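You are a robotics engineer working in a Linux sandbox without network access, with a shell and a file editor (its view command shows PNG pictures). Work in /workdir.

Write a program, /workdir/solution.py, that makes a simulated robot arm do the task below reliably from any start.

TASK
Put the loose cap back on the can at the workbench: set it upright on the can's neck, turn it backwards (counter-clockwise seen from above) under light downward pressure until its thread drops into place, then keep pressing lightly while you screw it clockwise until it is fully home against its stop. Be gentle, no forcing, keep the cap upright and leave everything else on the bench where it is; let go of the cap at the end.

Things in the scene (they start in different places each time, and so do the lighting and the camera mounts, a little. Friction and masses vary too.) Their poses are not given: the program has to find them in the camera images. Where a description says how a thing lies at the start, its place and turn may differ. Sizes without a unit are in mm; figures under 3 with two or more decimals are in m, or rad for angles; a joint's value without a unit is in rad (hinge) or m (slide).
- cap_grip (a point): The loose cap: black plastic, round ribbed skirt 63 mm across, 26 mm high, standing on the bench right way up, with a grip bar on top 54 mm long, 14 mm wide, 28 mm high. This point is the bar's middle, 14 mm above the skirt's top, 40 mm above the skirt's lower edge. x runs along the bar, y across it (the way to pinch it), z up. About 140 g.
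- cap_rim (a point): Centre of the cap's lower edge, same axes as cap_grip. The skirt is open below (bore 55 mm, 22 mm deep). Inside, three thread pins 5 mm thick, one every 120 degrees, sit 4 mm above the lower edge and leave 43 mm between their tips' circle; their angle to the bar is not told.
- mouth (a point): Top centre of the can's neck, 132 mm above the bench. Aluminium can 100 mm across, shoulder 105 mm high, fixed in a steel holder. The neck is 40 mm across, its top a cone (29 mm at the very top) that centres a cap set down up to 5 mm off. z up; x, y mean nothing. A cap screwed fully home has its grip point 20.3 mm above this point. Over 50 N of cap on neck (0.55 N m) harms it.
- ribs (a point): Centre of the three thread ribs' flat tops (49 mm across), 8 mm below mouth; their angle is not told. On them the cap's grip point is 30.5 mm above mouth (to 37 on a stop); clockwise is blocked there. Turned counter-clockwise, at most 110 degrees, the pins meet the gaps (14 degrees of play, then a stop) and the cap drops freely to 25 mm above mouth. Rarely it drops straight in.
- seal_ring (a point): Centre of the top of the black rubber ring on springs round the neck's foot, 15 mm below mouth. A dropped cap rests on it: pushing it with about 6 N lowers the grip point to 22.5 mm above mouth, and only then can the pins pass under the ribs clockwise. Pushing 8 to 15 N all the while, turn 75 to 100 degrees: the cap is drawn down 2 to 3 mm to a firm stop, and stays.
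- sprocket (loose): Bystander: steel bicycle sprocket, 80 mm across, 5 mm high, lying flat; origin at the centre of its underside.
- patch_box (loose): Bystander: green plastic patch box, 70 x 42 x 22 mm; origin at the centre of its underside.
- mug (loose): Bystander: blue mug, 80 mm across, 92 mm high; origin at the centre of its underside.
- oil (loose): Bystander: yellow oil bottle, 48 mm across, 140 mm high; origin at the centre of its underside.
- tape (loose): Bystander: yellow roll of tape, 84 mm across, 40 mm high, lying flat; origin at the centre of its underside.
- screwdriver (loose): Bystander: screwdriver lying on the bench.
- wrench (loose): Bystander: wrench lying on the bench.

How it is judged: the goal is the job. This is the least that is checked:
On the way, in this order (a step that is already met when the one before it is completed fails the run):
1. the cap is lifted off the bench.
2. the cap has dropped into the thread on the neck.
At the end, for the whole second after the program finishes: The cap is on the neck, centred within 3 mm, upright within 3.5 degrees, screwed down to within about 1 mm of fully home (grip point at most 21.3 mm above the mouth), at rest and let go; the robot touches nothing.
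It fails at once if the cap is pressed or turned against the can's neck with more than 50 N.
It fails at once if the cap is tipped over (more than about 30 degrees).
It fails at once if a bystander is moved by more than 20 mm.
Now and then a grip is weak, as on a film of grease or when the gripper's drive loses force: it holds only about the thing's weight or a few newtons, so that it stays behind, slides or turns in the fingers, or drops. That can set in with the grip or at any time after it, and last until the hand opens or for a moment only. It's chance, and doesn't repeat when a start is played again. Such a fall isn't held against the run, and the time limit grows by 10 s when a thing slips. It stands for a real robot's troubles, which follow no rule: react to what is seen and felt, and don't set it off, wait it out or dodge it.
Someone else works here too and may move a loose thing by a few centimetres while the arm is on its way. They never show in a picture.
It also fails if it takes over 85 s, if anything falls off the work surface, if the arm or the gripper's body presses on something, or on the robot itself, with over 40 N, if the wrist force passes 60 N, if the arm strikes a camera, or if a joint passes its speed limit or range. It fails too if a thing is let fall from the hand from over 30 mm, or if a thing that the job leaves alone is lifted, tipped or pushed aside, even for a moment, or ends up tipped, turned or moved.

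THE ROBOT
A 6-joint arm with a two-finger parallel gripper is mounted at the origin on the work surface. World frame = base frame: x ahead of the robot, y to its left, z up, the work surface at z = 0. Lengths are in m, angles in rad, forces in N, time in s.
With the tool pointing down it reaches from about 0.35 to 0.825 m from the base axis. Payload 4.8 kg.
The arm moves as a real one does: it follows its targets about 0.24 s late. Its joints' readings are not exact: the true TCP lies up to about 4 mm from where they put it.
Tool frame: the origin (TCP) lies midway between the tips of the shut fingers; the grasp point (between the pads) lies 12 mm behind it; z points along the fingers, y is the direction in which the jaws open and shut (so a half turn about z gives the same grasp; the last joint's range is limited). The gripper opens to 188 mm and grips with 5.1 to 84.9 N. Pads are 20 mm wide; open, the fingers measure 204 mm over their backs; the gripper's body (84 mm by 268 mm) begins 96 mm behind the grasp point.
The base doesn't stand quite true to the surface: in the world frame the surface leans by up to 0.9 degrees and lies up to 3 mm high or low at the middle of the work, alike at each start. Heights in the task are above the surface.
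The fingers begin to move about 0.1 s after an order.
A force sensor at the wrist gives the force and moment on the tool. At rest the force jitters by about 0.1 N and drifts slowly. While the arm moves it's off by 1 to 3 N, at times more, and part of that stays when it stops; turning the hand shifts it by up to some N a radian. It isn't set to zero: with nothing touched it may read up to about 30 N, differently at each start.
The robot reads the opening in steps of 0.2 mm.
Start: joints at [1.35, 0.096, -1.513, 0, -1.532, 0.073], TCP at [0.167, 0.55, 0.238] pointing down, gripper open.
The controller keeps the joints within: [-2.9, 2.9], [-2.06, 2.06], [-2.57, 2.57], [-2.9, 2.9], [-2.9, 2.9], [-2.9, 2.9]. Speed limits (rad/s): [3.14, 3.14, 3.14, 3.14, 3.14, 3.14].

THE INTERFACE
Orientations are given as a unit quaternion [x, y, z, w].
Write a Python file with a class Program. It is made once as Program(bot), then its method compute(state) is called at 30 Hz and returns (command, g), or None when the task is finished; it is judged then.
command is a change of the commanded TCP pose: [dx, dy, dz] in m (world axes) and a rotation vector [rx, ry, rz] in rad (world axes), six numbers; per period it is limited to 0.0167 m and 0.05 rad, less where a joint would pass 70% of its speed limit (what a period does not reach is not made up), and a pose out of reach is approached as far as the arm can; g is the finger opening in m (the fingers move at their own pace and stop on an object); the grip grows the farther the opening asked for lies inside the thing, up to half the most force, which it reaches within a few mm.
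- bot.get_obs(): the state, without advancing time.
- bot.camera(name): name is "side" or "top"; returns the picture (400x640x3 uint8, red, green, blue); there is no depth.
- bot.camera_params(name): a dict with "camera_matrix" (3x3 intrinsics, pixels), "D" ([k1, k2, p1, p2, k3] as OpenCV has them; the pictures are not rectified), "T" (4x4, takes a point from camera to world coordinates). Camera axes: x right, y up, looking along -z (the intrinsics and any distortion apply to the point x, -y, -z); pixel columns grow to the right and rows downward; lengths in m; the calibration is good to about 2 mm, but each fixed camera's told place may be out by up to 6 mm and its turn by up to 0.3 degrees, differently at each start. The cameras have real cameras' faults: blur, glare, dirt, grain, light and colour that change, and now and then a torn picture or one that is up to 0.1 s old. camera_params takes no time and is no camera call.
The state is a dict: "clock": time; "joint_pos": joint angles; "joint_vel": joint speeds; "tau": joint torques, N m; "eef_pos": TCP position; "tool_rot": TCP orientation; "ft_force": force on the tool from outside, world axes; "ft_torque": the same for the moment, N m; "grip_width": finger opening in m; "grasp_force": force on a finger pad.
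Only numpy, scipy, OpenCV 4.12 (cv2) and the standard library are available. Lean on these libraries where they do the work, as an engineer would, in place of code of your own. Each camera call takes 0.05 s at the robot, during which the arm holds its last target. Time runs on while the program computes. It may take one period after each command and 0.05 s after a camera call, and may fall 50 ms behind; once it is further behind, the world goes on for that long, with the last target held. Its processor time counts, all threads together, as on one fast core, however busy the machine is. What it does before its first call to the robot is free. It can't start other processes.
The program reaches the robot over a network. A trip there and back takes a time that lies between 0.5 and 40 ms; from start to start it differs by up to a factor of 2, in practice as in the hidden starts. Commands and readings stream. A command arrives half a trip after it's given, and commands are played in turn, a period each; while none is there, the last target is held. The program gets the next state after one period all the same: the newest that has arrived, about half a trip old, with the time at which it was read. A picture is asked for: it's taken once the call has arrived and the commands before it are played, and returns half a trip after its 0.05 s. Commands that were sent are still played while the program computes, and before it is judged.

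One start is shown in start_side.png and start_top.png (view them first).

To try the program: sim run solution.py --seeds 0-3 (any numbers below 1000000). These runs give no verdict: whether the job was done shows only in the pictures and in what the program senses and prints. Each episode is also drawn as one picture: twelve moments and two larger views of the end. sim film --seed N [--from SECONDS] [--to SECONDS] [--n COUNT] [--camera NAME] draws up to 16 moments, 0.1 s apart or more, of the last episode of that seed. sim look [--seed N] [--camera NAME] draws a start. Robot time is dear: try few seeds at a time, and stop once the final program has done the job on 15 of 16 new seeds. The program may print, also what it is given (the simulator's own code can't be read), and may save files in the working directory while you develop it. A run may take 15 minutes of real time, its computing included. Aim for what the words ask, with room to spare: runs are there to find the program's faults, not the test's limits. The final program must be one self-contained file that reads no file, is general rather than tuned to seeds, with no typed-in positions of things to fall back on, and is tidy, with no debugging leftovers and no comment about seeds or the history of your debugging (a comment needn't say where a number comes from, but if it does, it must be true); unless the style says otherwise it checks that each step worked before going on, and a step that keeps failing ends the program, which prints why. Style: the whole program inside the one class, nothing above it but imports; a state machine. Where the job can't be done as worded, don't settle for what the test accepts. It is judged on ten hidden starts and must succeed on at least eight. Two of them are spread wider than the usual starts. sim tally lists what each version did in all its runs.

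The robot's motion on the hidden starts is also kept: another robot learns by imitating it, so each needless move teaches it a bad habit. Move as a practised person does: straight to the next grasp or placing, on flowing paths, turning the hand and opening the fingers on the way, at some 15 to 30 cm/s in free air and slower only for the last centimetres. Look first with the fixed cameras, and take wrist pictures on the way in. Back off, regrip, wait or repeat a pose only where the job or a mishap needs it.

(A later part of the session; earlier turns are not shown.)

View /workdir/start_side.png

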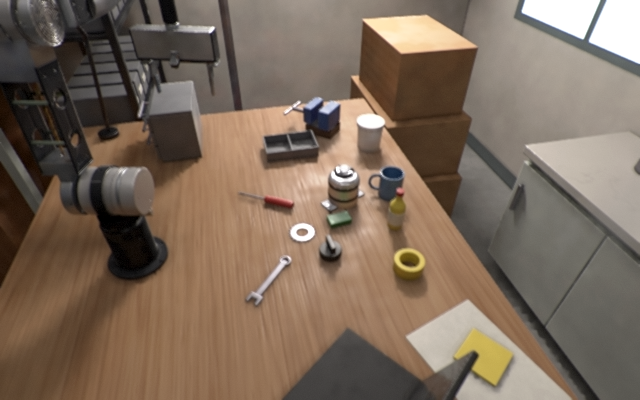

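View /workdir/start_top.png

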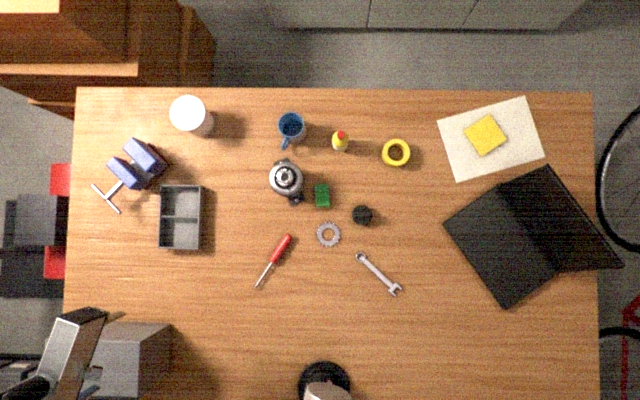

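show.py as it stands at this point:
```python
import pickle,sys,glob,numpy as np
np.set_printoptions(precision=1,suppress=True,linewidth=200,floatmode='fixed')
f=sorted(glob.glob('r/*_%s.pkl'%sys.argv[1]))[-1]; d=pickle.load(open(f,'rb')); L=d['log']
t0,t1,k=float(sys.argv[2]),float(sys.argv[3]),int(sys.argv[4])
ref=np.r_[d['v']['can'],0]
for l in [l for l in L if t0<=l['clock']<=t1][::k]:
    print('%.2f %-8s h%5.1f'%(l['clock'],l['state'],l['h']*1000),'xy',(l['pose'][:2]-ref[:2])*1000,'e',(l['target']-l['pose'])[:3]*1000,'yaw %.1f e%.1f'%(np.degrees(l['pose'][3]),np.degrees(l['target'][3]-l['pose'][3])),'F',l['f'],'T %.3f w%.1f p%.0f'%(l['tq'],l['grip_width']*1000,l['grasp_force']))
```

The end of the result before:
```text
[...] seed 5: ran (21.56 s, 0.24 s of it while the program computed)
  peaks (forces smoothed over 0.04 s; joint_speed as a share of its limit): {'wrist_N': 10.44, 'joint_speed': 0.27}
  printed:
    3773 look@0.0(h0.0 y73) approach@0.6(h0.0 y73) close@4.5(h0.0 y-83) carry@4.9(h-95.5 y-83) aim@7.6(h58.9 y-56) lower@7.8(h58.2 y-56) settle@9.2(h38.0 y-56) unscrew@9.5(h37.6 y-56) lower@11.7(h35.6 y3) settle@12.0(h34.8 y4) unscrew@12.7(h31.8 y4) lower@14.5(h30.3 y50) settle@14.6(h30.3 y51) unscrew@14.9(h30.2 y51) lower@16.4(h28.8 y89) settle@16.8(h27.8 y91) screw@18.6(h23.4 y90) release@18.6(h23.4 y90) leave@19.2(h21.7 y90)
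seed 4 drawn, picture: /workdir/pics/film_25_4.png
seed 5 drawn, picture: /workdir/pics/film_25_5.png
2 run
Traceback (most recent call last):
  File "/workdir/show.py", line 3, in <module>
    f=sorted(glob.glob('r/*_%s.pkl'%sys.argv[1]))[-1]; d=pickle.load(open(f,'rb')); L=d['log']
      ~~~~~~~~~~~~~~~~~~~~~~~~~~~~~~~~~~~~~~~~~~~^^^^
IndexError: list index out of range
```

```bash
cd /workdir; python3 show.py 18847 10 40 3; python3 show.py 3773 9 40 4
```

```text
10.00 lower    h 39.3 xy [-1.1  1.9] e [ 0.0  0.1 -2.6] yaw -0.6 e-0.1 F [ 0.3 -0.7  0.4] T -0.000 w13.7 p42
10.10 lower    h 38.3 xy [-1.1  1.9] e [-0.0  0.1 -2.6] yaw -0.6 e-0.1 F [ 0.1 -0.2  0.0] T 0.007 w13.7 p42
10.20 lower    h 37.7 xy [-1.1  1.9] e [-0.0  0.1 -2.7] yaw -0.6 e-0.1 F [-0.0 -0.0  2.1] T -0.007 w13.7 p42
10.30 settle   h 37.2 xy [-1.0  1.8] e [-0.1  0.1 -2.1] yaw -0.6 e-0.1 F [-0.3 -0.1  3.8] T -0.004 w13.7 p42
10.40 settle   h 35.3 xy [-0.5  2.0] e [-0.6 -0.0 -0.5] yaw -0.6 e-0.1 F [ 1.4 -0.1 -0.4] T 0.015 w13.7 p42
10.50 settle   h 35.1 xy [-0.5  1.9] e [-0.6  0.0 -0.6] yaw -0.6 e-0.2 F [ 1.3 -0.7  0.6] T 0.010 w13.7 p42
10.60 settle   h 35.0 xy [-0.6  1.9] e [-0.6  0.1 -0.8] yaw -0.6 e-0.1 F [ 2.0 -0.5  0.7] T 0.013 w13.7 p42
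10.70 settle   h 34.7 xy [-0.6  1.9] e [-0.5  0.1 -0.9] yaw -0.5 e-0.2 F [ 2.2 -0.6  0.8] T 0.010 w13.7 p42
10.80 settle   h 34.4 xy [-0.6  1.8] e [-0.4  0.1 -1.0] yaw -0.4 e-0.3 F [ 2.4 -0.9  0.8] T 0.009 w13.7 p42
10.90 settle   h 34.0 xy [-0.6  1.8] e [-0.3  0.1 -1.0] yaw -0.3 e-0.4 F [ 2.3 -0.5  1.0] T 0.032 w13.7 p42
11.00 settle   h 33.7 xy [-0.6  1.8] e [-0.2  0.1 -1.0] yaw -0.4 e-0.3 F [ 3.2 -0.5  1.0] T 0.024 w13.7 p42
11.10 settle   h 33.3 xy [-0.7  1.8] e [-0.1  0.1 -1.0] yaw -0.5 e-0.2 F [ 3.2 -0.3  1.0] T 0.016 w13.7 p42
11.20 settle   h 32.9 xy [-0.6  1.8] e [-0.0  0.1 -1.0] yaw -0.5 e-0.2 F [ 3.2 -0.6  1.0] T 0.022 w13.7 p42
11.30 settle   h 32.7 xy [-0.6  1.9] e [ 0.0  0.0 -1.0] yaw -0.5 e-0.2 F [ 3.1 -0.3  1.6] T 0.010 w13.7 p42
11.40 settle   h 32.3 xy [-0.5  1.9] e [ 0.1 -0.0 -0.9] yaw -0.6 e-0.2 F [2.9 0.1 1.9] T 0.014 w13.7 p42
11.50 settle   h 32.0 xy [-0.5  2.0] e [ 0.1 -0.1 -0.8] yaw -0.6 e-0.2 F [3.2 0.2 2.2] T 0.015 w13.7 p42
11.60 settle   h 31.9 xy [-0.5  2.0] e [ 0.1 -0.1 -0.9] yaw -0.6 e-0.1 F [2.3 0.2 3.5] T 0.010 w13.7 p42
11.70 settle   h 31.9 xy [-0.5  2.0] e [ 0.1 -0.1 -0.9] yaw -0.6 e-0.1 F [1.6 0.5 4.7] T 0.013 w13.7 p42
11.80 unscrew  h 31.9 xy [-0.5  2.0] e [ 0.0 -0.1 -0.9] yaw -0.6 e1.0 F [0.9 0.2 6.2] T 0.003 w13.7 p42
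11.90 unscrew  h 31.9 xy [-0.4  2.0] e [-0.0 -0.1 -0.8] yaw -0.5 e3.7 F [0.5 0.1 7.3] T -0.002 w13.7 p42
12.00 unscrew  h 31.8 xy [-0.3  1.9] e [-0.1 -0.0 -0.8] yaw -0.1 e6.4 F [ 0.6 -0.3  8.5] T -0.056 w13.7 p42
12.10 unscrew  h 31.8 xy [-0.2  1.8] e [-0.2  0.1 -0.7] yaw 1.8 e7.7 F [ 1.1 -0.7  8.0] T -0.046 w13.7 p42
12.20 unscrew  h 31.8 xy [-0.0  1.7] e [-0.4  0.2 -0.7] yaw 4.2 e8.4 F [ 1.5 -1.0  8.0] T -0.058 w13.7 p42
12.30 unscrew  h 31.8 xy [0.1 1.6] e [-0.5  0.3 -0.7] yaw 7.0 e8.8 F [ 1.7 -1.8  7.2] T -0.069 w13.7 p42
12.40 unscrew  h 31.8 xy [0.3 1.5] e [-0.6  0.3 -0.7] yaw 10.1 e8.9 F [ 2.6 -2.6  7.6] T -0.080 w13.7 p42
12.50 unscrew  h 31.8 xy [0.4 1.2] e [-0.6  0.4 -0.7] yaw 13.2 e9.0 F [ 2.0 -2.4  7.1] T -0.082 w13.7 p42
12.60 unscrew  h 31.8 xy [0.4 1.1] e [-0.6  0.5 -0.8] yaw 16.3 e9.0 F [ 2.1 -2.0  6.8] T -0.094 w13.7 p42
12.70 unscrew  h 31.8 xy [0.5 1.0] e [-0.5  0.6 -0.8] yaw 19.5 e9.0 F [ 2.5 -2.0  6.9] T -0.102 w13.7 p42
12.80 unscrew  h 31.5 xy [0.9 2.0] e [-0.9 -0.6 -0.6] yaw 22.5 e9.0 F [ 4.4 -1.5  4.4] T -0.172 w13.7 p42
12.90 lower    h 30.6 xy [1.8 2.9] e [-1.5 -1.4 -0.5] yaw 25.7 e-0.3 F [ 7.5 -0.3  0.9] T -0.214 w13.7 p42
13.00 lower    h 30.3 xy [2.0 3.0] e [-1.8 -1.6 -1.2] yaw 26.8 e-1.5 F [7.6 0.1 1.9] T -0.219 w13.7 p42
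13.10 settle   h 29.9 xy [1.9 3.3] e [-1.3 -1.8 -0.9] yaw 26.4 e-1.1 F [6.5 0.3 2.0] T -0.160 w13.7 p42
13.20 settle   h 29.5 xy [1.8 3.3] e [-0.8 -1.8 -0.7] yaw 25.8 e-0.5 F [6.0 0.3 1.6] T -0.104 w13.7 p42
13.30 settle   h 29.0 xy [1.8 3.1] e [-0.5 -1.6 -0.4] yaw 25.5 e-0.1 F [ 5.5 -0.3  2.4] T -0.121 w13.7 p42
13.40 settle   h 28.4 xy [1.9 3.0] e [-0.2 -1.6 -0.1] yaw 25.3 e0.0 F [ 5.5 -0.9  2.0] T -0.135 w13.7 p42
13.50 settle   h 27.8 xy [1.9 3.0] e [ 0.1 -1.6  0.2] yaw 25.2 e0.1 F [ 5.6 -1.2  1.8] T -0.127 w13.7 p42
13.60 settle   h 27.2 xy [1.9 3.0] e [ 0.3 -1.7  0.4] yaw 25.2 e0.2 F [ 5.5 -1.1  1.7] T -0.133 w13.7 p42
13.70 settle   h 26.6 xy [1.9 3.0] e [ 0.6 -1.7  0.7] yaw 25.1 e0.2 F [ 5.3 -0.6  1.8] T -0.128 w13.7 p42
13.80 settle   h 26.0 xy [1.9 2.8] e [ 0.8 -1.6  1.0] yaw 25.1 e0.2 F [ 5.1 -0.6  1.5] T -0.138 w13.7 p42
13.90 settle   h 25.5 xy [2.0 2.7] e [ 1.0 -1.5  1.2] yaw 25.1 e0.2 F [ 5.3 -0.5  1.3] T -0.150 w13.7 p42
14.00 settle   h 25.0 xy [2.0 2.6] e [ 1.3 -1.4  1.4] yaw 25.1 e0.2 F [ 5.4 -0.0  2.1] T -0.161 w13.7 p42
14.10 settle   h 24.9 xy [2.0 2.6] e [ 1.5 -1.3  1.5] yaw 25.1 e0.2 F [5.0 0.2 4.0] T -0.161 w13.7 p42
14.20 screw    h 24.6 xy [2.0 2.5] e [ 1.7 -1.2  1.3] yaw 25.2 e0.1 F [4.9 0.6 4.7] T -0.198 w13.7 p42
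14.30 screw    h 24.5 xy [2.2 2.5] e [ 1.7 -1.1  0.8] yaw 25.3 e0.0 F [3.3 1.4 3.7] T -0.183 w13.7 p42
14.40 screw    h 24.4 xy [2.4 2.4] e [ 1.5 -1.1  0.4] yaw 25.4 e-0.1 F [1.9 0.7 4.1] T -0.150 w13.7 p42
14.50 screw    h 24.3 xy [2.5 2.4] e [ 1.3 -1.0  0.1] yaw 25.5 e-0.1 F [0.8 0.6 4.4] T -0.121 w13.7 p42
14.60 screw    h 24.2 xy [2.6 2.4] e [ 1.2 -1.0 -0.2] yaw 25.5 e-0.1 F [0.6 0.7 4.3] T -0.107 w13.7 p42
14.70 screw    h 24.1 xy [2.6 2.3] e [ 1.1 -1.0 -0.5] yaw 25.5 e-0.2 F [0.8 0.8 4.3] T -0.113 w13.7 p42
14.80 screw    h 24.1 xy [2.6 2.3] e [ 1.1 -1.0 -0.9] yaw 25.5 e-0.2 F [0.9 0.6 4.5] T -0.107 w13.7 p42
14.90 screw    h 23.9 xy [2.7 2.3] e [ 1.0 -0.9 -1.0] yaw 25.5 e-3.0 F [-0.2  0.5  4.6] T -0.088 w13.7 p42
15.00 screw    h 23.8 xy [2.7 2.3] e [ 1.0 -1.0 -1.4] yaw 25.4 e-5.8 F [-0.4  0.3  4.6] T -0.054 w13.7 p42
15.10 screw    h 23.7 xy [2.9 2.3] e [ 0.9 -0.9 -1.7] yaw 23.8 e-7.1 F [-0.5  0.1  4.4] T -0.008 w13.7 p42
15.20 screw    h 23.6 xy [3.1 2.1] e [ 0.6 -0.8 -2.0] yaw 21.6 e-7.8 F [-0.2 -0.1  4.5] T -0.007 w13.7 p42
15.30 screw    h 23.5 xy [3.4 2.1] e [ 0.4 -0.8 -2.3] yaw 19.1 e-8.1 F [-0.1  0.1  4.8] T 0.006 w13.7 p42
15.40 screw    h 23.4 xy [3.6 2.1] e [ 0.1 -0.8 -2.5] yaw 16.4 e-8.2 F [ 0.1 -0.9  5.1] T 0.013 w13.7 p42
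15.50 screw    h 23.3 xy [3.8 2.1] e [-0.1 -0.8 -2.7] yaw 13.6 e-8.3 F [-0.5 -0.1  5.2] T 0.019 w13.7 p42
15.60 screw    h 23.2 xy [4.0 2.1] e [-0.2 -0.7 -3.0] yaw 10.7 e-8.3 F [-0.3 -0.1  5.2] T 0.045 w13.7 p42
15.70 screw    h 22.9 xy [3.8 2.1] e [-0.1 -0.7 -3.1] yaw 7.9 e-8.3 F [-0.2 -0.1  3.7] T 0.075 w13.7 p42
15.80 screw    h 22.7 xy [3.9 2.0] e [-0.1 -0.6 -3.5] yaw 5.0 e-8.3 F [-0.5 -0.1  3.6] T 0.075 w13.7 p42
15.90 screw    h 22.5 xy [3.9 1.8] e [-0.2 -0.5 -3.7] yaw 2.2 e-8.3 F [ 0.1 -0.4  4.9] T 0.078 w13.7 p42
16.00 screw    h 22.3 xy [4.0 1.7] e [-0.3 -0.4 -3.8] yaw -0.7 e-8.3 F [-0.5 -0.0  5.2] T 0.090 w13.7 p42
16.10 screw    h 22.1 xy [4.1 1.6] e [-0.4 -0.2 -3.8] yaw -3.6 e-8.3 F [-0.7  0.0  6.1] T 0.095 w13.7 p42
16.20 screw    h 22.0 xy [4.3 1.5] e [-0.5 -0.2 -3.9] yaw -6.5 e-8.3 F [-0.7  0.3  6.5] T 0.111 w13.7 p42
16.30 screw    h 21.9 xy [4.4 1.4] e [-0.6 -0.0 -3.9] yaw -9.3 e-8.3 F [-0.2 -0.3  6.5] T 0.135 w13.7 p42
16.40 screw    h 21.7 xy [4.4 1.3] e [-0.7  0.1 -4.0] yaw -12.2 e-8.3 F [0.3 0.2 7.0] T 0.132 w13.7 p42
16.50 screw    h 21.5 xy [4.5 1.2] e [-0.8  0.1 -4.0] yaw -15.1 e-8.3 F [-0.0  0.2  7.5] T 0.145 w13.7 p42
16.60 screw    h 21.4 xy [4.6 1.1] e [-0.8  0.2 -4.0] yaw -17.9 e-8.3 F [ 0.5 -0.6  7.1] T 0.167 w13.7 p42
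16.70 screw    h 21.3 xy [4.6 1.1] e [-0.9  0.2 -4.1] yaw -20.8 e-8.3 F [0.7 0.0 7.5] T 0.173 w13.7 p42
16.80 screw    h 21.1 xy [4.6 1.1] e [-0.8  0.3 -4.1] yaw -23.7 e-8.3 F [0.5 0.4 7.9] T 0.193 w13.7 p42
16.90 screw    h 21.0 xy [4.5 1.1] e [-0.7  0.2 -4.0] yaw -26.5 e-8.3 F [-0.1  0.9  8.1] T 0.205 w13.7 p42
17.00 screw    h 20.9 xy [4.4 1.2] e [-0.7  0.1 -4.0] yaw -29.4 e-8.3 F [-0.1  0.7  8.3] T 0.212 w13.7 p42
17.10 screw    h 20.7 xy [4.4 1.2] e [-0.7  0.1 -4.0] yaw -32.3 e-8.3 F [0.3 0.8 8.2] T 0.220 w13.7 p42
17.20 screw    h 20.6 xy [4.4 1.2] e [-0.7  0.1 -4.0] yaw -35.1 e-8.3 F [0.1 1.0 8.7] T 0.237 w13.7 p42
17.30 screw    h 20.5 xy [4.3 1.2] e [-0.6  0.1 -4.0] yaw -38.0 e-7.2 F [-0.0  0.6  8.5] T 0.247 w13.7 p42
17.40 screw    h 20.4 xy [4.2 1.3] e [-0.5  0.1 -3.9] yaw -40.7 e-5.6 F [0.4 0.6 8.8] T 0.259 w13.7 p42
17.50 screw    h 20.3 xy [4.1 1.3] e [-0.4  0.0 -3.9] yaw -42.8 e-4.6 F [0.6 0.6 8.7] T 0.267 w13.7 p42
17.60 screw    h 20.2 xy [4.1 1.4] e [-0.4 -0.0 -3.8] yaw -44.5 e-4.1 F [0.3 0.8 9.0] T 0.268 w13.7 p42
17.70 screw    h 20.1 xy [4.1 1.4] e [-0.4 -0.0 -3.9] yaw -45.9 e-3.8 F [0.9 1.0 8.8] T 0.288 w13.7 p42
17.80 screw    h 20.1 xy [4.1 1.4] e [-0.4 -0.0 -3.8] yaw -47.2 e-3.7 F [0.8 0.7 9.2] T 0.286 w13.7 p42
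17.90 screw    h 20.0 xy [4.1 1.3] e [-0.4  0.0 -3.9] yaw -48.4 e-3.6 F [0.5 1.0 8.9] T 0.292 w13.7 p42
18.00 screw    h 19.9 xy [4.1 1.3] e [-0.4  0.0 -3.9] yaw -49.5 e-3.6 F [0.6 1.0 9.1] T 0.303 w13.7 p42
18.10 screw    h 19.9 xy [4.1 1.3] e [-0.4  0.0 -3.8] yaw -50.7 e-3.6 F [0.7 0.4 9.3] T 0.308 w13.7 p42
18.20 screw    h 19.8 xy [4.1 1.3] e [-0.4  0.0 -3.8] yaw -51.8 e-3.6 F [1.0 0.4 9.2] T 0.313 w13.7 p42
18.30 screw    h 19.8 xy [4.2 1.3] e [-0.4 -0.0 -3.9] yaw -53.0 e-3.6 F [0.4 0.1 8.6] T 0.326 w13.7 p42
18.40 screw    h 19.7 xy [4.1 1.3] e [-0.4  0.0 -3.9] yaw -54.1 e-3.6 F [0.6 0.2 9.2] T 0.320 w13.7 p42
18.50 release  h 19.6 xy [4.1 1.3] e [-0.4  0.0 -3.8] yaw -55.3 e0.4 F [0.4 0.7 9.5] T 0.334 w13.7 p42
18.60 release  h 19.6 xy [4.1 1.3] e [-0.4  0.0 -3.8] yaw -55.8 e0.9 F [0.5 0.4 9.4] T 0.331 w13.7 p42
18.70 release  h 19.6 xy [4.1 1.3] e [-0.4  0.0 -3.8] yaw -55.5 e0.6 F [0.3 0.8 9.6] T 0.215 w13.7 p42
18.80 release  h 19.6 xy [4.1 1.3] e [-0.4  0.0 -3.8] yaw -55.5 e0.6 F [0.5 0.6 9.7] T 0.181 w13.7 p42
18.90 release  h 19.6 xy [4.1 1.3] e [-0.4  0.0 -3.8] yaw -55.3 e0.4 F [0.3 0.4 9.7] T 0.130 w13.7 p42
19.00 release  h 17.3 xy [3.5 1.0] e [ 0.2  0.3 -1.5] yaw -55.1 e0.2 F [1.4 0.5 3.0] T 0.186 w27.0 p3
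19.10 leave    h 17.2 xy [ 2.5 -1.1] e [ 1.2  2.4 -0.7] yaw -54.9 e-0.0 F [-1.5 -0.6  6.3] T 0.185 w47.1 p2
19.20 leave    h 16.8 xy [ 2.6 -2.3] e [1.1 3.6 5.3] yaw -54.8 e-0.1 F [-3.5  0.5  8.0] T 0.251 w51.3 p3
19.30 leave    h 16.8 xy [ 2.5 -2.3] e [ 1.2  3.6 18.8] yaw -54.8 e-0.1 F [-4.0 -0.4  7.4] T 0.251 w51.9 p3
19.40 leave    h 17.4 xy [ 1.9 -2.5] e [ 1.8  3.9 36.5] yaw -54.8 e-0.1 F [-1.4 -0.4  5.2] T 0.202 w51.9 p0
19.50 leave    h 23.5 xy [ 2.1 -3.0] e [ 1.7  4.4 47.9] yaw -54.9 e0.0 F [ 0.5  0.1 -0.2] T 0.186 w51.9 p0
19.60 leave    h 39.2 xy [ 3.1 -1.9] e [ 0.6  3.2 43.0] yaw -54.9 e0.0 F [ 0.2 -0.5  1.6] T 0.184 w51.9 p0
19.70 leave    h 56.6 xy [ 4.2 -0.4] e [-0.5  1.8 29.1] yaw -54.9 e-0.0 F [ 0.9 -0.7  2.6] T 0.181 w51.9 p0
19.80 leave    h 70.1 xy [4.4 0.5] e [-0.7  0.8 15.7] yaw -54.8 e-0.1 F [0.1 0.4 2.5] T 0.178 w51.9 p0
19.90 leave    h 78.0 xy [4.2 1.1] e [-0.4  0.3  7.8] yaw -54.8 e-0.1 F [ 1.0 -0.1  2.7] T 0.189 w51.9 p0
20.00 leave    h 81.8 xy [3.8 1.3] e [-0.1  0.0  4.0] yaw -54.8 e-0.1 F [0.8 0.0 2.1] T 0.188 w51.9 p0
9.01 lower    h 39.3 xy [-1.1  1.9] e [ 0.0  0.1 -2.6] yaw -56.2 e-0.1 F [-0.2  0.0  0.1] T -0.005 w13.7 p42
9.14 lower    h 38.1 xy [-1.2  1.9] e [ 0.0  0.1 -2.7] yaw -56.2 e-0.1 F [-0.1  0.6  1.2] T -0.008 w13.7 p42
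9.28 settle   h 37.8 xy [-1.2  1.9] e [ 0.1  0.0 -2.1] yaw -56.2 e-0.1 F [-0.1  1.2  6.1] T 0.005 w13.7 p42
9.41 settle   h 37.6 xy [-1.2  2.0] e [ 0.1 -0.0 -1.6] yaw -56.2 e-0.1 F [-0.1  1.3  8.7] T -0.001 w13.7 p42
9.54 unscrew  h 37.6 xy [-1.2  2.0] e [ 0.1 -0.0 -1.5] yaw -56.2 e0.5 F [-0.4  1.1  8.9] T -0.001 w13.7 p42
9.68 unscrew  h 37.6 xy [-1.3  2.0] e [ 0.1 -0.0 -1.5] yaw -56.1 e3.7 F [-0.3  1.3  8.9] T -0.001 w13.7 p42
9.81 unscrew  h 37.6 xy [-1.6  1.9] e [ 0.5  0.1 -1.6] yaw -55.1 e6.9 F [-0.9 -0.0  8.6] T 0.002 w13.7 p42
9.94 unscrew  h 37.6 xy [-2.5  1.5] e [ 1.4  0.4 -1.6] yaw -52.3 e8.2 F [-1.1 -0.8  8.0] T -0.006 w13.7 p42
10.07 unscrew  h 37.6 xy [-2.9  1.3] e [ 1.8  0.7 -1.6] yaw -48.6 e8.8 F [-1.8 -0.7  9.0] T 0.024 w13.7 p42
10.21 unscrew  h 37.5 xy [-2.8  1.4] e [ 1.7  0.6 -1.5] yaw -44.6 e9.0 F [-1.0 -0.6  9.1] T 0.082 w13.7 p42
10.34 unscrew  h 37.4 xy [-2.7  1.4] e [ 1.6  0.6 -1.4] yaw -40.4 e9.0 F [-1.0  0.1  9.4] T 0.127 w13.7 p42
10.47 unscrew  h 37.4 xy [-2.6  1.4] e [ 1.5  0.6 -1.4] yaw -36.2 e9.0 F [-1.0  0.8  9.6] T 0.191 w13.7 p42
10.61 unscrew  h 37.4 xy [-2.6  1.2] e [ 1.5  0.7 -1.4] yaw -32.0 e9.0 F [-0.8  0.4  9.5] T 0.238 w13.7 p42
10.74 unscrew  h 37.5 xy [-2.6  1.1] e [ 1.5  0.9 -1.4] yaw -27.8 e9.0 F [-0.8  0.8 10.1] T 0.312 w13.7 p42
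10.88 unscrew  h 37.4 xy [-2.7  1.0] e [ 1.6  1.0 -1.4] yaw -23.6 e9.0 F [-1.2  0.3 10.0] T 0.374 w13.7 p42
11.01 unscrew  h 37.4 xy [-2.9  0.8] e [ 1.7  1.2 -1.3] yaw -19.4 e9.0 F [-1.7  0.2 10.5] T 0.428 w13.7 p42
11.14 unscrew  h 37.4 xy [-2.8  0.7] e [ 1.7  1.3 -1.2] yaw -15.2 e9.0 F [-0.7  0.2  9.4] T 0.476 w13.7 p42
11.28 unscrew  h 37.3 xy [-2.5  0.9] e [ 1.4  1.1 -1.2] yaw -11.0 e9.0 F [-0.4  0.3  8.6] T 0.544 w13.7 p42
11.41 unscrew  h 37.0 xy [-1.9  0.7] e [ 0.8  1.3 -0.8] yaw -6.8 e9.0 F [-0.9 -0.4  5.7] T 0.623 w13.7 p42
11.54 unscrew  h 36.2 xy [-1.3  0.3] e [ 0.2  1.7 -0.5] yaw -2.7 e9.1 F [-1.0 -1.3  5.1] T 0.644 w13.7 p42
11.68 unscrew  h 35.5 xy [-0.5  0.2] e [-0.6  1.8 -0.2] yaw 1.6 e1.7 F [ 0.9 -2.0  0.8] T 0.766 w13.7 p42
11.81 lower    h 35.5 xy [-0.6  0.1] e [-0.5  1.9 -1.5] yaw 4.8 e-1.5 F [ 0.1 -2.4  0.5] T 0.836 w13.7 p42
11.94 lower    h 35.2 xy [-0.4  0.3] e [-0.8  1.7 -2.6] yaw 4.5 e-1.2 F [ 1.3 -2.8  1.4] T 0.817 w13.7 p42
12.07 settle   h 34.6 xy [-0.2  0.4] e [-0.8  1.5 -2.3] yaw 4.3 e-1.0 F [ 2.4 -2.5  2.2] T 0.885 w13.7 p42
12.21 settle   h 33.5 xy [0.2 0.5] e [-0.9  1.1 -1.2] yaw 3.8 e-0.5 F [ 4.4 -3.3  2.1] T 0.864 w13.7 p42
12.34 settle   h 32.9 xy [0.3 0.5] e [-0.7  0.9 -1.0] yaw 3.7 e-0.4 F [ 4.0 -3.1  2.0] T 0.861 w13.7 p42
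12.47 settle   h 32.5 xy [0.3 0.5] e [-0.5  0.7 -0.9] yaw 3.7 e-0.4 F [ 3.7 -2.8  3.0] T 0.859 w13.7 p42
12.61 settle   h 32.1 xy [0.4 0.4] e [-0.4  0.6 -0.6] yaw 3.6 e-0.4 F [ 3.1 -2.7  3.5] T 0.855 w13.7 p42
12.74 unscrew  h 31.8 xy [0.4 0.4] e [-0.3  0.5 -0.5] yaw 3.6 e-0.1 F [ 2.6 -2.3  5.3] T 0.864 w13.7 p42
12.88 unscrew  h 31.7 xy [0.4 0.4] e [-0.2  0.5 -0.4] yaw 3.5 e2.6 F [ 2.0 -1.7  8.0] T 0.849 w13.7 p42
13.01 unscrew  h 31.7 xy [0.3 0.3] e [-0.1  0.6 -0.3] yaw 4.1 e6.2 F [ 1.4 -1.7  9.4] T 0.814 w13.7 p42
13.14 unscrew  h 31.7 xy [-0.0 -0.3] e [ 0.2  1.2 -0.3] yaw 6.6 e7.9 F [-0.0 -0.8 10.2] T 0.810 w13.7 p42
13.28 unscrew  h 31.8 xy [-0.1 -0.7] e [ 0.3  1.6 -0.3] yaw 10.2 e8.6 F [-0.0 -1.1 10.5] T 0.835 w13.7 p42
13.41 unscrew  h 31.8 xy [-0.1 -0.8] e [ 0.3  1.7 -0.1] yaw 14.2 e8.8 F [-0.3 -1.1 11.1] T 0.877 w13.7 p42
13.54 unscrew  h 31.7 xy [-0.2 -0.9] e [0.3 1.8 0.1] yaw 18.3 e8.9 F [-0.2 -1.5 11.4] T 0.929 w13.7 p42
13.68 unscrew  h 31.7 xy [-0.2 -1.1] e [0.4 2.0 0.3] yaw 22.4 e8.9 F [-0.3 -1.5 11.3] T 0.970 w13.7 p42
13.81 unscrew  h 31.7 xy [-0.2 -1.2] e [0.4 2.1 0.5] yaw 26.6 e8.9 F [ 0.3 -1.9 11.8] T 0.990 w13.7 p42
13.94 unscrew  h 31.7 xy [-0.2 -1.4] e [0.4 2.3 0.7] yaw 30.8 e9.0 F [ 0.7 -2.0 11.8] T 1.023 w13.7 p42
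14.07 unscrew  h 31.6 xy [ 0.0 -1.2] e [0.1 2.1 0.8] yaw 35.0 e9.0 F [ 1.0 -1.8  9.8] T 1.071 w13.7 p42
14.21 unscrew  h 31.5 xy [ 0.2 -1.0] e [-0.0  1.9  0.9] yaw 39.2 e9.0 F [ 1.6 -1.1  9.5] T 1.097 w13.7 p42
14.34 unscrew  h 31.5 xy [ 0.3 -0.9] e [0.0 1.7 0.9] yaw 43.4 e9.0 F [ 2.3 -1.8  8.5] T 1.135 w13.7 p42
14.47 unscrew  h 30.6 xy [ 0.6 -0.1] e [-0.0  0.7  1.5] yaw 47.6 e9.0 F [ 5.1 -3.3  2.7] T 1.164 w13.7 p42
14.61 settle   h 30.3 xy [1.1 1.1] e [-0.1 -0.7  1.6] yaw 51.5 e-1.1 F [ 5.1 -2.7  5.3] T 1.203 w13.7 p42
14.74 settle   h 30.2 xy [1.2 1.1] e [ 0.0 -0.9  1.6] yaw 51.9 e-1.5 F [ 3.5 -1.9  6.5] T 1.243 w13.7 p42
14.88 unscrew  h 30.2 xy [1.4 1.2] e [-0.1 -1.0  1.6] yaw 51.3 e-0.8 F [ 2.5 -1.0  7.5] T 1.267 w13.7 p42
15.01 unscrew  h 30.2 xy [1.5 1.2] e [-0.2 -1.0  1.6] yaw 51.0 e2.3 F [ 2.3 -0.6  8.0] T 1.282 w13.7 p42
15.14 unscrew  h 30.2 xy [1.4 1.2] e [-0.2 -0.9  1.6] yaw 51.2 e6.2 F [ 1.8 -0.9  7.7] T 1.222 w13.7 p42
15.28 unscrew  h 30.2 xy [1.2 1.0] e [-0.0 -0.7  1.7] yaw 53.7 e7.9 F [ 1.0 -1.8  7.8] T 1.175 w13.7 p42
15.41 unscrew  h 30.2 xy [1.0 0.8] e [ 0.2 -0.5  1.7] yaw 57.2 e8.6 F [ 1.4 -1.7  7.4] T 1.184 w13.7 p42
15.54 unscrew  h 30.2 xy [1.0 0.8] e [ 0.2 -0.6  1.7] yaw 61.2 e8.8 F [ 1.0 -1.4  7.1] T 1.202 w13.7 p42
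15.68 unscrew  h 30.2 xy [0.9 0.7] e [ 0.3 -0.5  1.7] yaw 65.3 e9.0 F [ 1.1 -2.1  7.9] T 1.196 w13.7 p42
15.81 unscrew  h 30.2 xy [0.8 0.6] e [ 0.4 -0.4  1.6] yaw 69.4 e9.0 F [ 1.2 -1.7  7.7] T 1.201 w13.7 p42
15.94 unscrew  h 30.2 xy [0.7 0.6] e [ 0.5 -0.4  1.7] yaw 73.6 e9.0 F [ 0.3 -1.8  8.0] T 1.189 w13.7 p42
16.07 unscrew  h 30.0 xy [0.7 0.7] e [ 0.6 -0.5  1.9] yaw 77.8 e9.0 F [ 1.1 -1.4  7.3] T 1.188 w13.7 p42
16.21 unscrew  h 29.9 xy [0.5 0.5] e [ 0.7 -0.3  2.0] yaw 82.0 e9.0 F [ 1.0 -1.9  6.8] T 1.164 w13.7 p42
16.34 unscrew  h 29.3 xy [0.9 1.3] e [ 0.5 -1.2  2.5] yaw 86.2 e9.0 F [ 3.5 -2.0  6.1] T 1.223 w13.7 p42
16.48 lower    h 28.6 xy [0.7 1.0] e [ 0.9 -1.1  2.1] yaw 90.4 e-0.3 F [ 3.8 -3.7  0.7] T 1.200 w13.7 p42
16.61 lower    h 28.3 xy [0.6 1.0] e [ 0.9 -1.1  1.1] yaw 91.6 e-1.5 F [ 3.9 -3.4  1.3] T 1.200 w13.7 p42
16.74 lower    h 28.0 xy [0.8 1.1] e [ 0.8 -1.2 -0.0] yaw 91.2 e-1.1 F [ 4.3 -3.0  1.8] T 1.247 w13.7 p42
16.88 settle   h 27.6 xy [1.1 1.2] e [ 0.6 -1.4  0.4] yaw 90.7 e-0.6 F [ 3.0 -2.4  1.8] T 1.260 w13.7 p42
17.01 settle   h 27.2 xy [1.2 1.2] e [ 0.6 -1.5  0.6] yaw 90.4 e-0.4 F [ 2.8 -1.6  1.8] T 1.264 w13.7 p42
17.14 settle   h 26.9 xy [1.3 1.2] e [ 0.6 -1.5  0.5] yaw 90.3 e-0.2 F [ 2.7 -0.9  1.2] T 1.273 w13.7 p42
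17.27 settle   h 26.6 xy [1.3 1.0] e [ 0.7 -1.3  0.2] yaw 90.2 e-0.1 F [2.4 0.0 1.0] T 1.281 w13.7 p42
17.41 settle   h 26.4 xy [1.3 0.9] e [ 0.6 -1.1 -0.1] yaw 90.2 e-0.1 F [1.7 0.3 0.7] T 1.263 w13.7 p42
17.54 settle   h 26.1 xy [1.4 0.7] e [ 0.6 -1.0 -0.4] yaw 90.1 e-0.1 F [0.9 0.3 0.4] T 1.242 w13.7 p42
17.68 settle   h 25.9 xy [1.5 0.6] e [ 0.4 -0.9 -0.8] yaw 90.1 e-0.0 F [-0.5  0.6  0.1] T 1.210 w13.7 p42
17.81 settle   h 25.8 xy [1.7 0.0] e [ 0.2 -0.3 -1.3] yaw 90.1 e-0.1 F [-1.1  0.7 -0.3] T 1.199 w13.7 p42
17.94 settle   h 25.7 xy [ 2.3 -0.4] e [-0.4  0.1 -1.8] yaw 90.1 e-0.1 F [-0.8  0.5 -0.1] T 1.194 w13.7 p42
18.07 settle   h 25.1 xy [ 2.2 -0.4] e [-0.3  0.1 -1.5] yaw 90.1 e-0.1 F [-0.7  0.9  2.3] T 1.199 w13.7 p42
18.21 settle   h 24.7 xy [ 2.2 -0.4] e [-0.3  0.2 -1.2] yaw 90.1 e-0.1 F [-1.0  1.1  3.2] T 1.198 w13.7 p42
18.34 settle   h 24.3 xy [ 2.2 -0.4] e [-0.3  0.2 -1.0] yaw 90.1 e-0.1 F [-1.0  1.2  3.9] T 1.199 w13.7 p42
18.48 settle   h 23.8 xy [ 2.2 -0.4] e [-0.3  0.2 -0.5] yaw 90.1 e-0.1 F [-0.6  1.0  4.4] T 1.192 w13.7 p42
18.61 screw    h 23.4 xy [ 2.2 -0.5] e [-0.3  0.2 -0.6] yaw 90.1 e0.0 F [-0.6  1.3  4.9] T 1.194 w13.7 p42
18.74 release  h 23.2 xy [ 2.2 -0.5] e [-0.3  0.2 -0.4] yaw 90.1 e-0.0 F [-0.7  1.6  5.2] T 1.192 w13.7 p42
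18.88 release  h 23.0 xy [ 2.2 -0.4] e [-0.3  0.2 -0.1] yaw 90.1 e-0.0 F [-0.6  1.4  5.5] T 1.193 w13.7 p42
19.01 release  h 22.9 xy [ 2.2 -0.5] e [-0.3  0.2 -0.1] yaw 90.1 e-0.0 F [-0.4  1.2  5.6] T 1.201 w13.7 p42
19.14 release  h 21.8 xy [ 0.9 -0.5] e [1.0 0.2 1.1] yaw 90.2 e-0.0 F [-0.9  0.4  2.1] T 1.198 w27.0 p1
19.27 leave    h 21.7 xy [-2.1  0.4] e [ 4.0 -0.7  2.9] yaw 89.9 e0.2 F [-3.5  1.4  4.0] T 1.199 w49.6 p1
19.41 leave    h 21.8 xy [-1.6  0.3] e [ 3.6 -0.6 15.6] yaw 90.1 e0.1 F [-2.0  0.6  3.4] T 1.205 w51.9 p1
19.54 leave    h 23.0 xy [-1.3  0.3] e [ 3.2 -0.6 38.0] yaw 90.1 e-0.0 F [-1.2  0.7  0.7] T 1.217 w51.9 p0
19.68 leave    h 37.1 xy [ 0.2 -0.2] e [ 1.8 -0.1 45.8] yaw 90.2 e-0.0 F [-0.7  2.1  0.2] T 1.206 w51.9 p0
19.81 leave    h 59.3 xy [ 1.7 -0.8] e [ 0.2  0.5 32.9] yaw 90.2 e-0.1 F [0.0 1.2 1.5] T 1.205 w51.9 p0
19.94 leave    h 77.6 xy [ 2.3 -0.9] e [-0.4  0.6 15.2] yaw 90.2 e-0.1 F [0.0 0.5 2.0] T 1.205 w51.9 p0
20.07 leave    h 86.9 xy [ 2.0 -0.9] e [-0.1  0.6  6.0] yaw 90.2 e-0.1 F [-1.3  0.4  2.4] T 1.196 w51.9 p0
```

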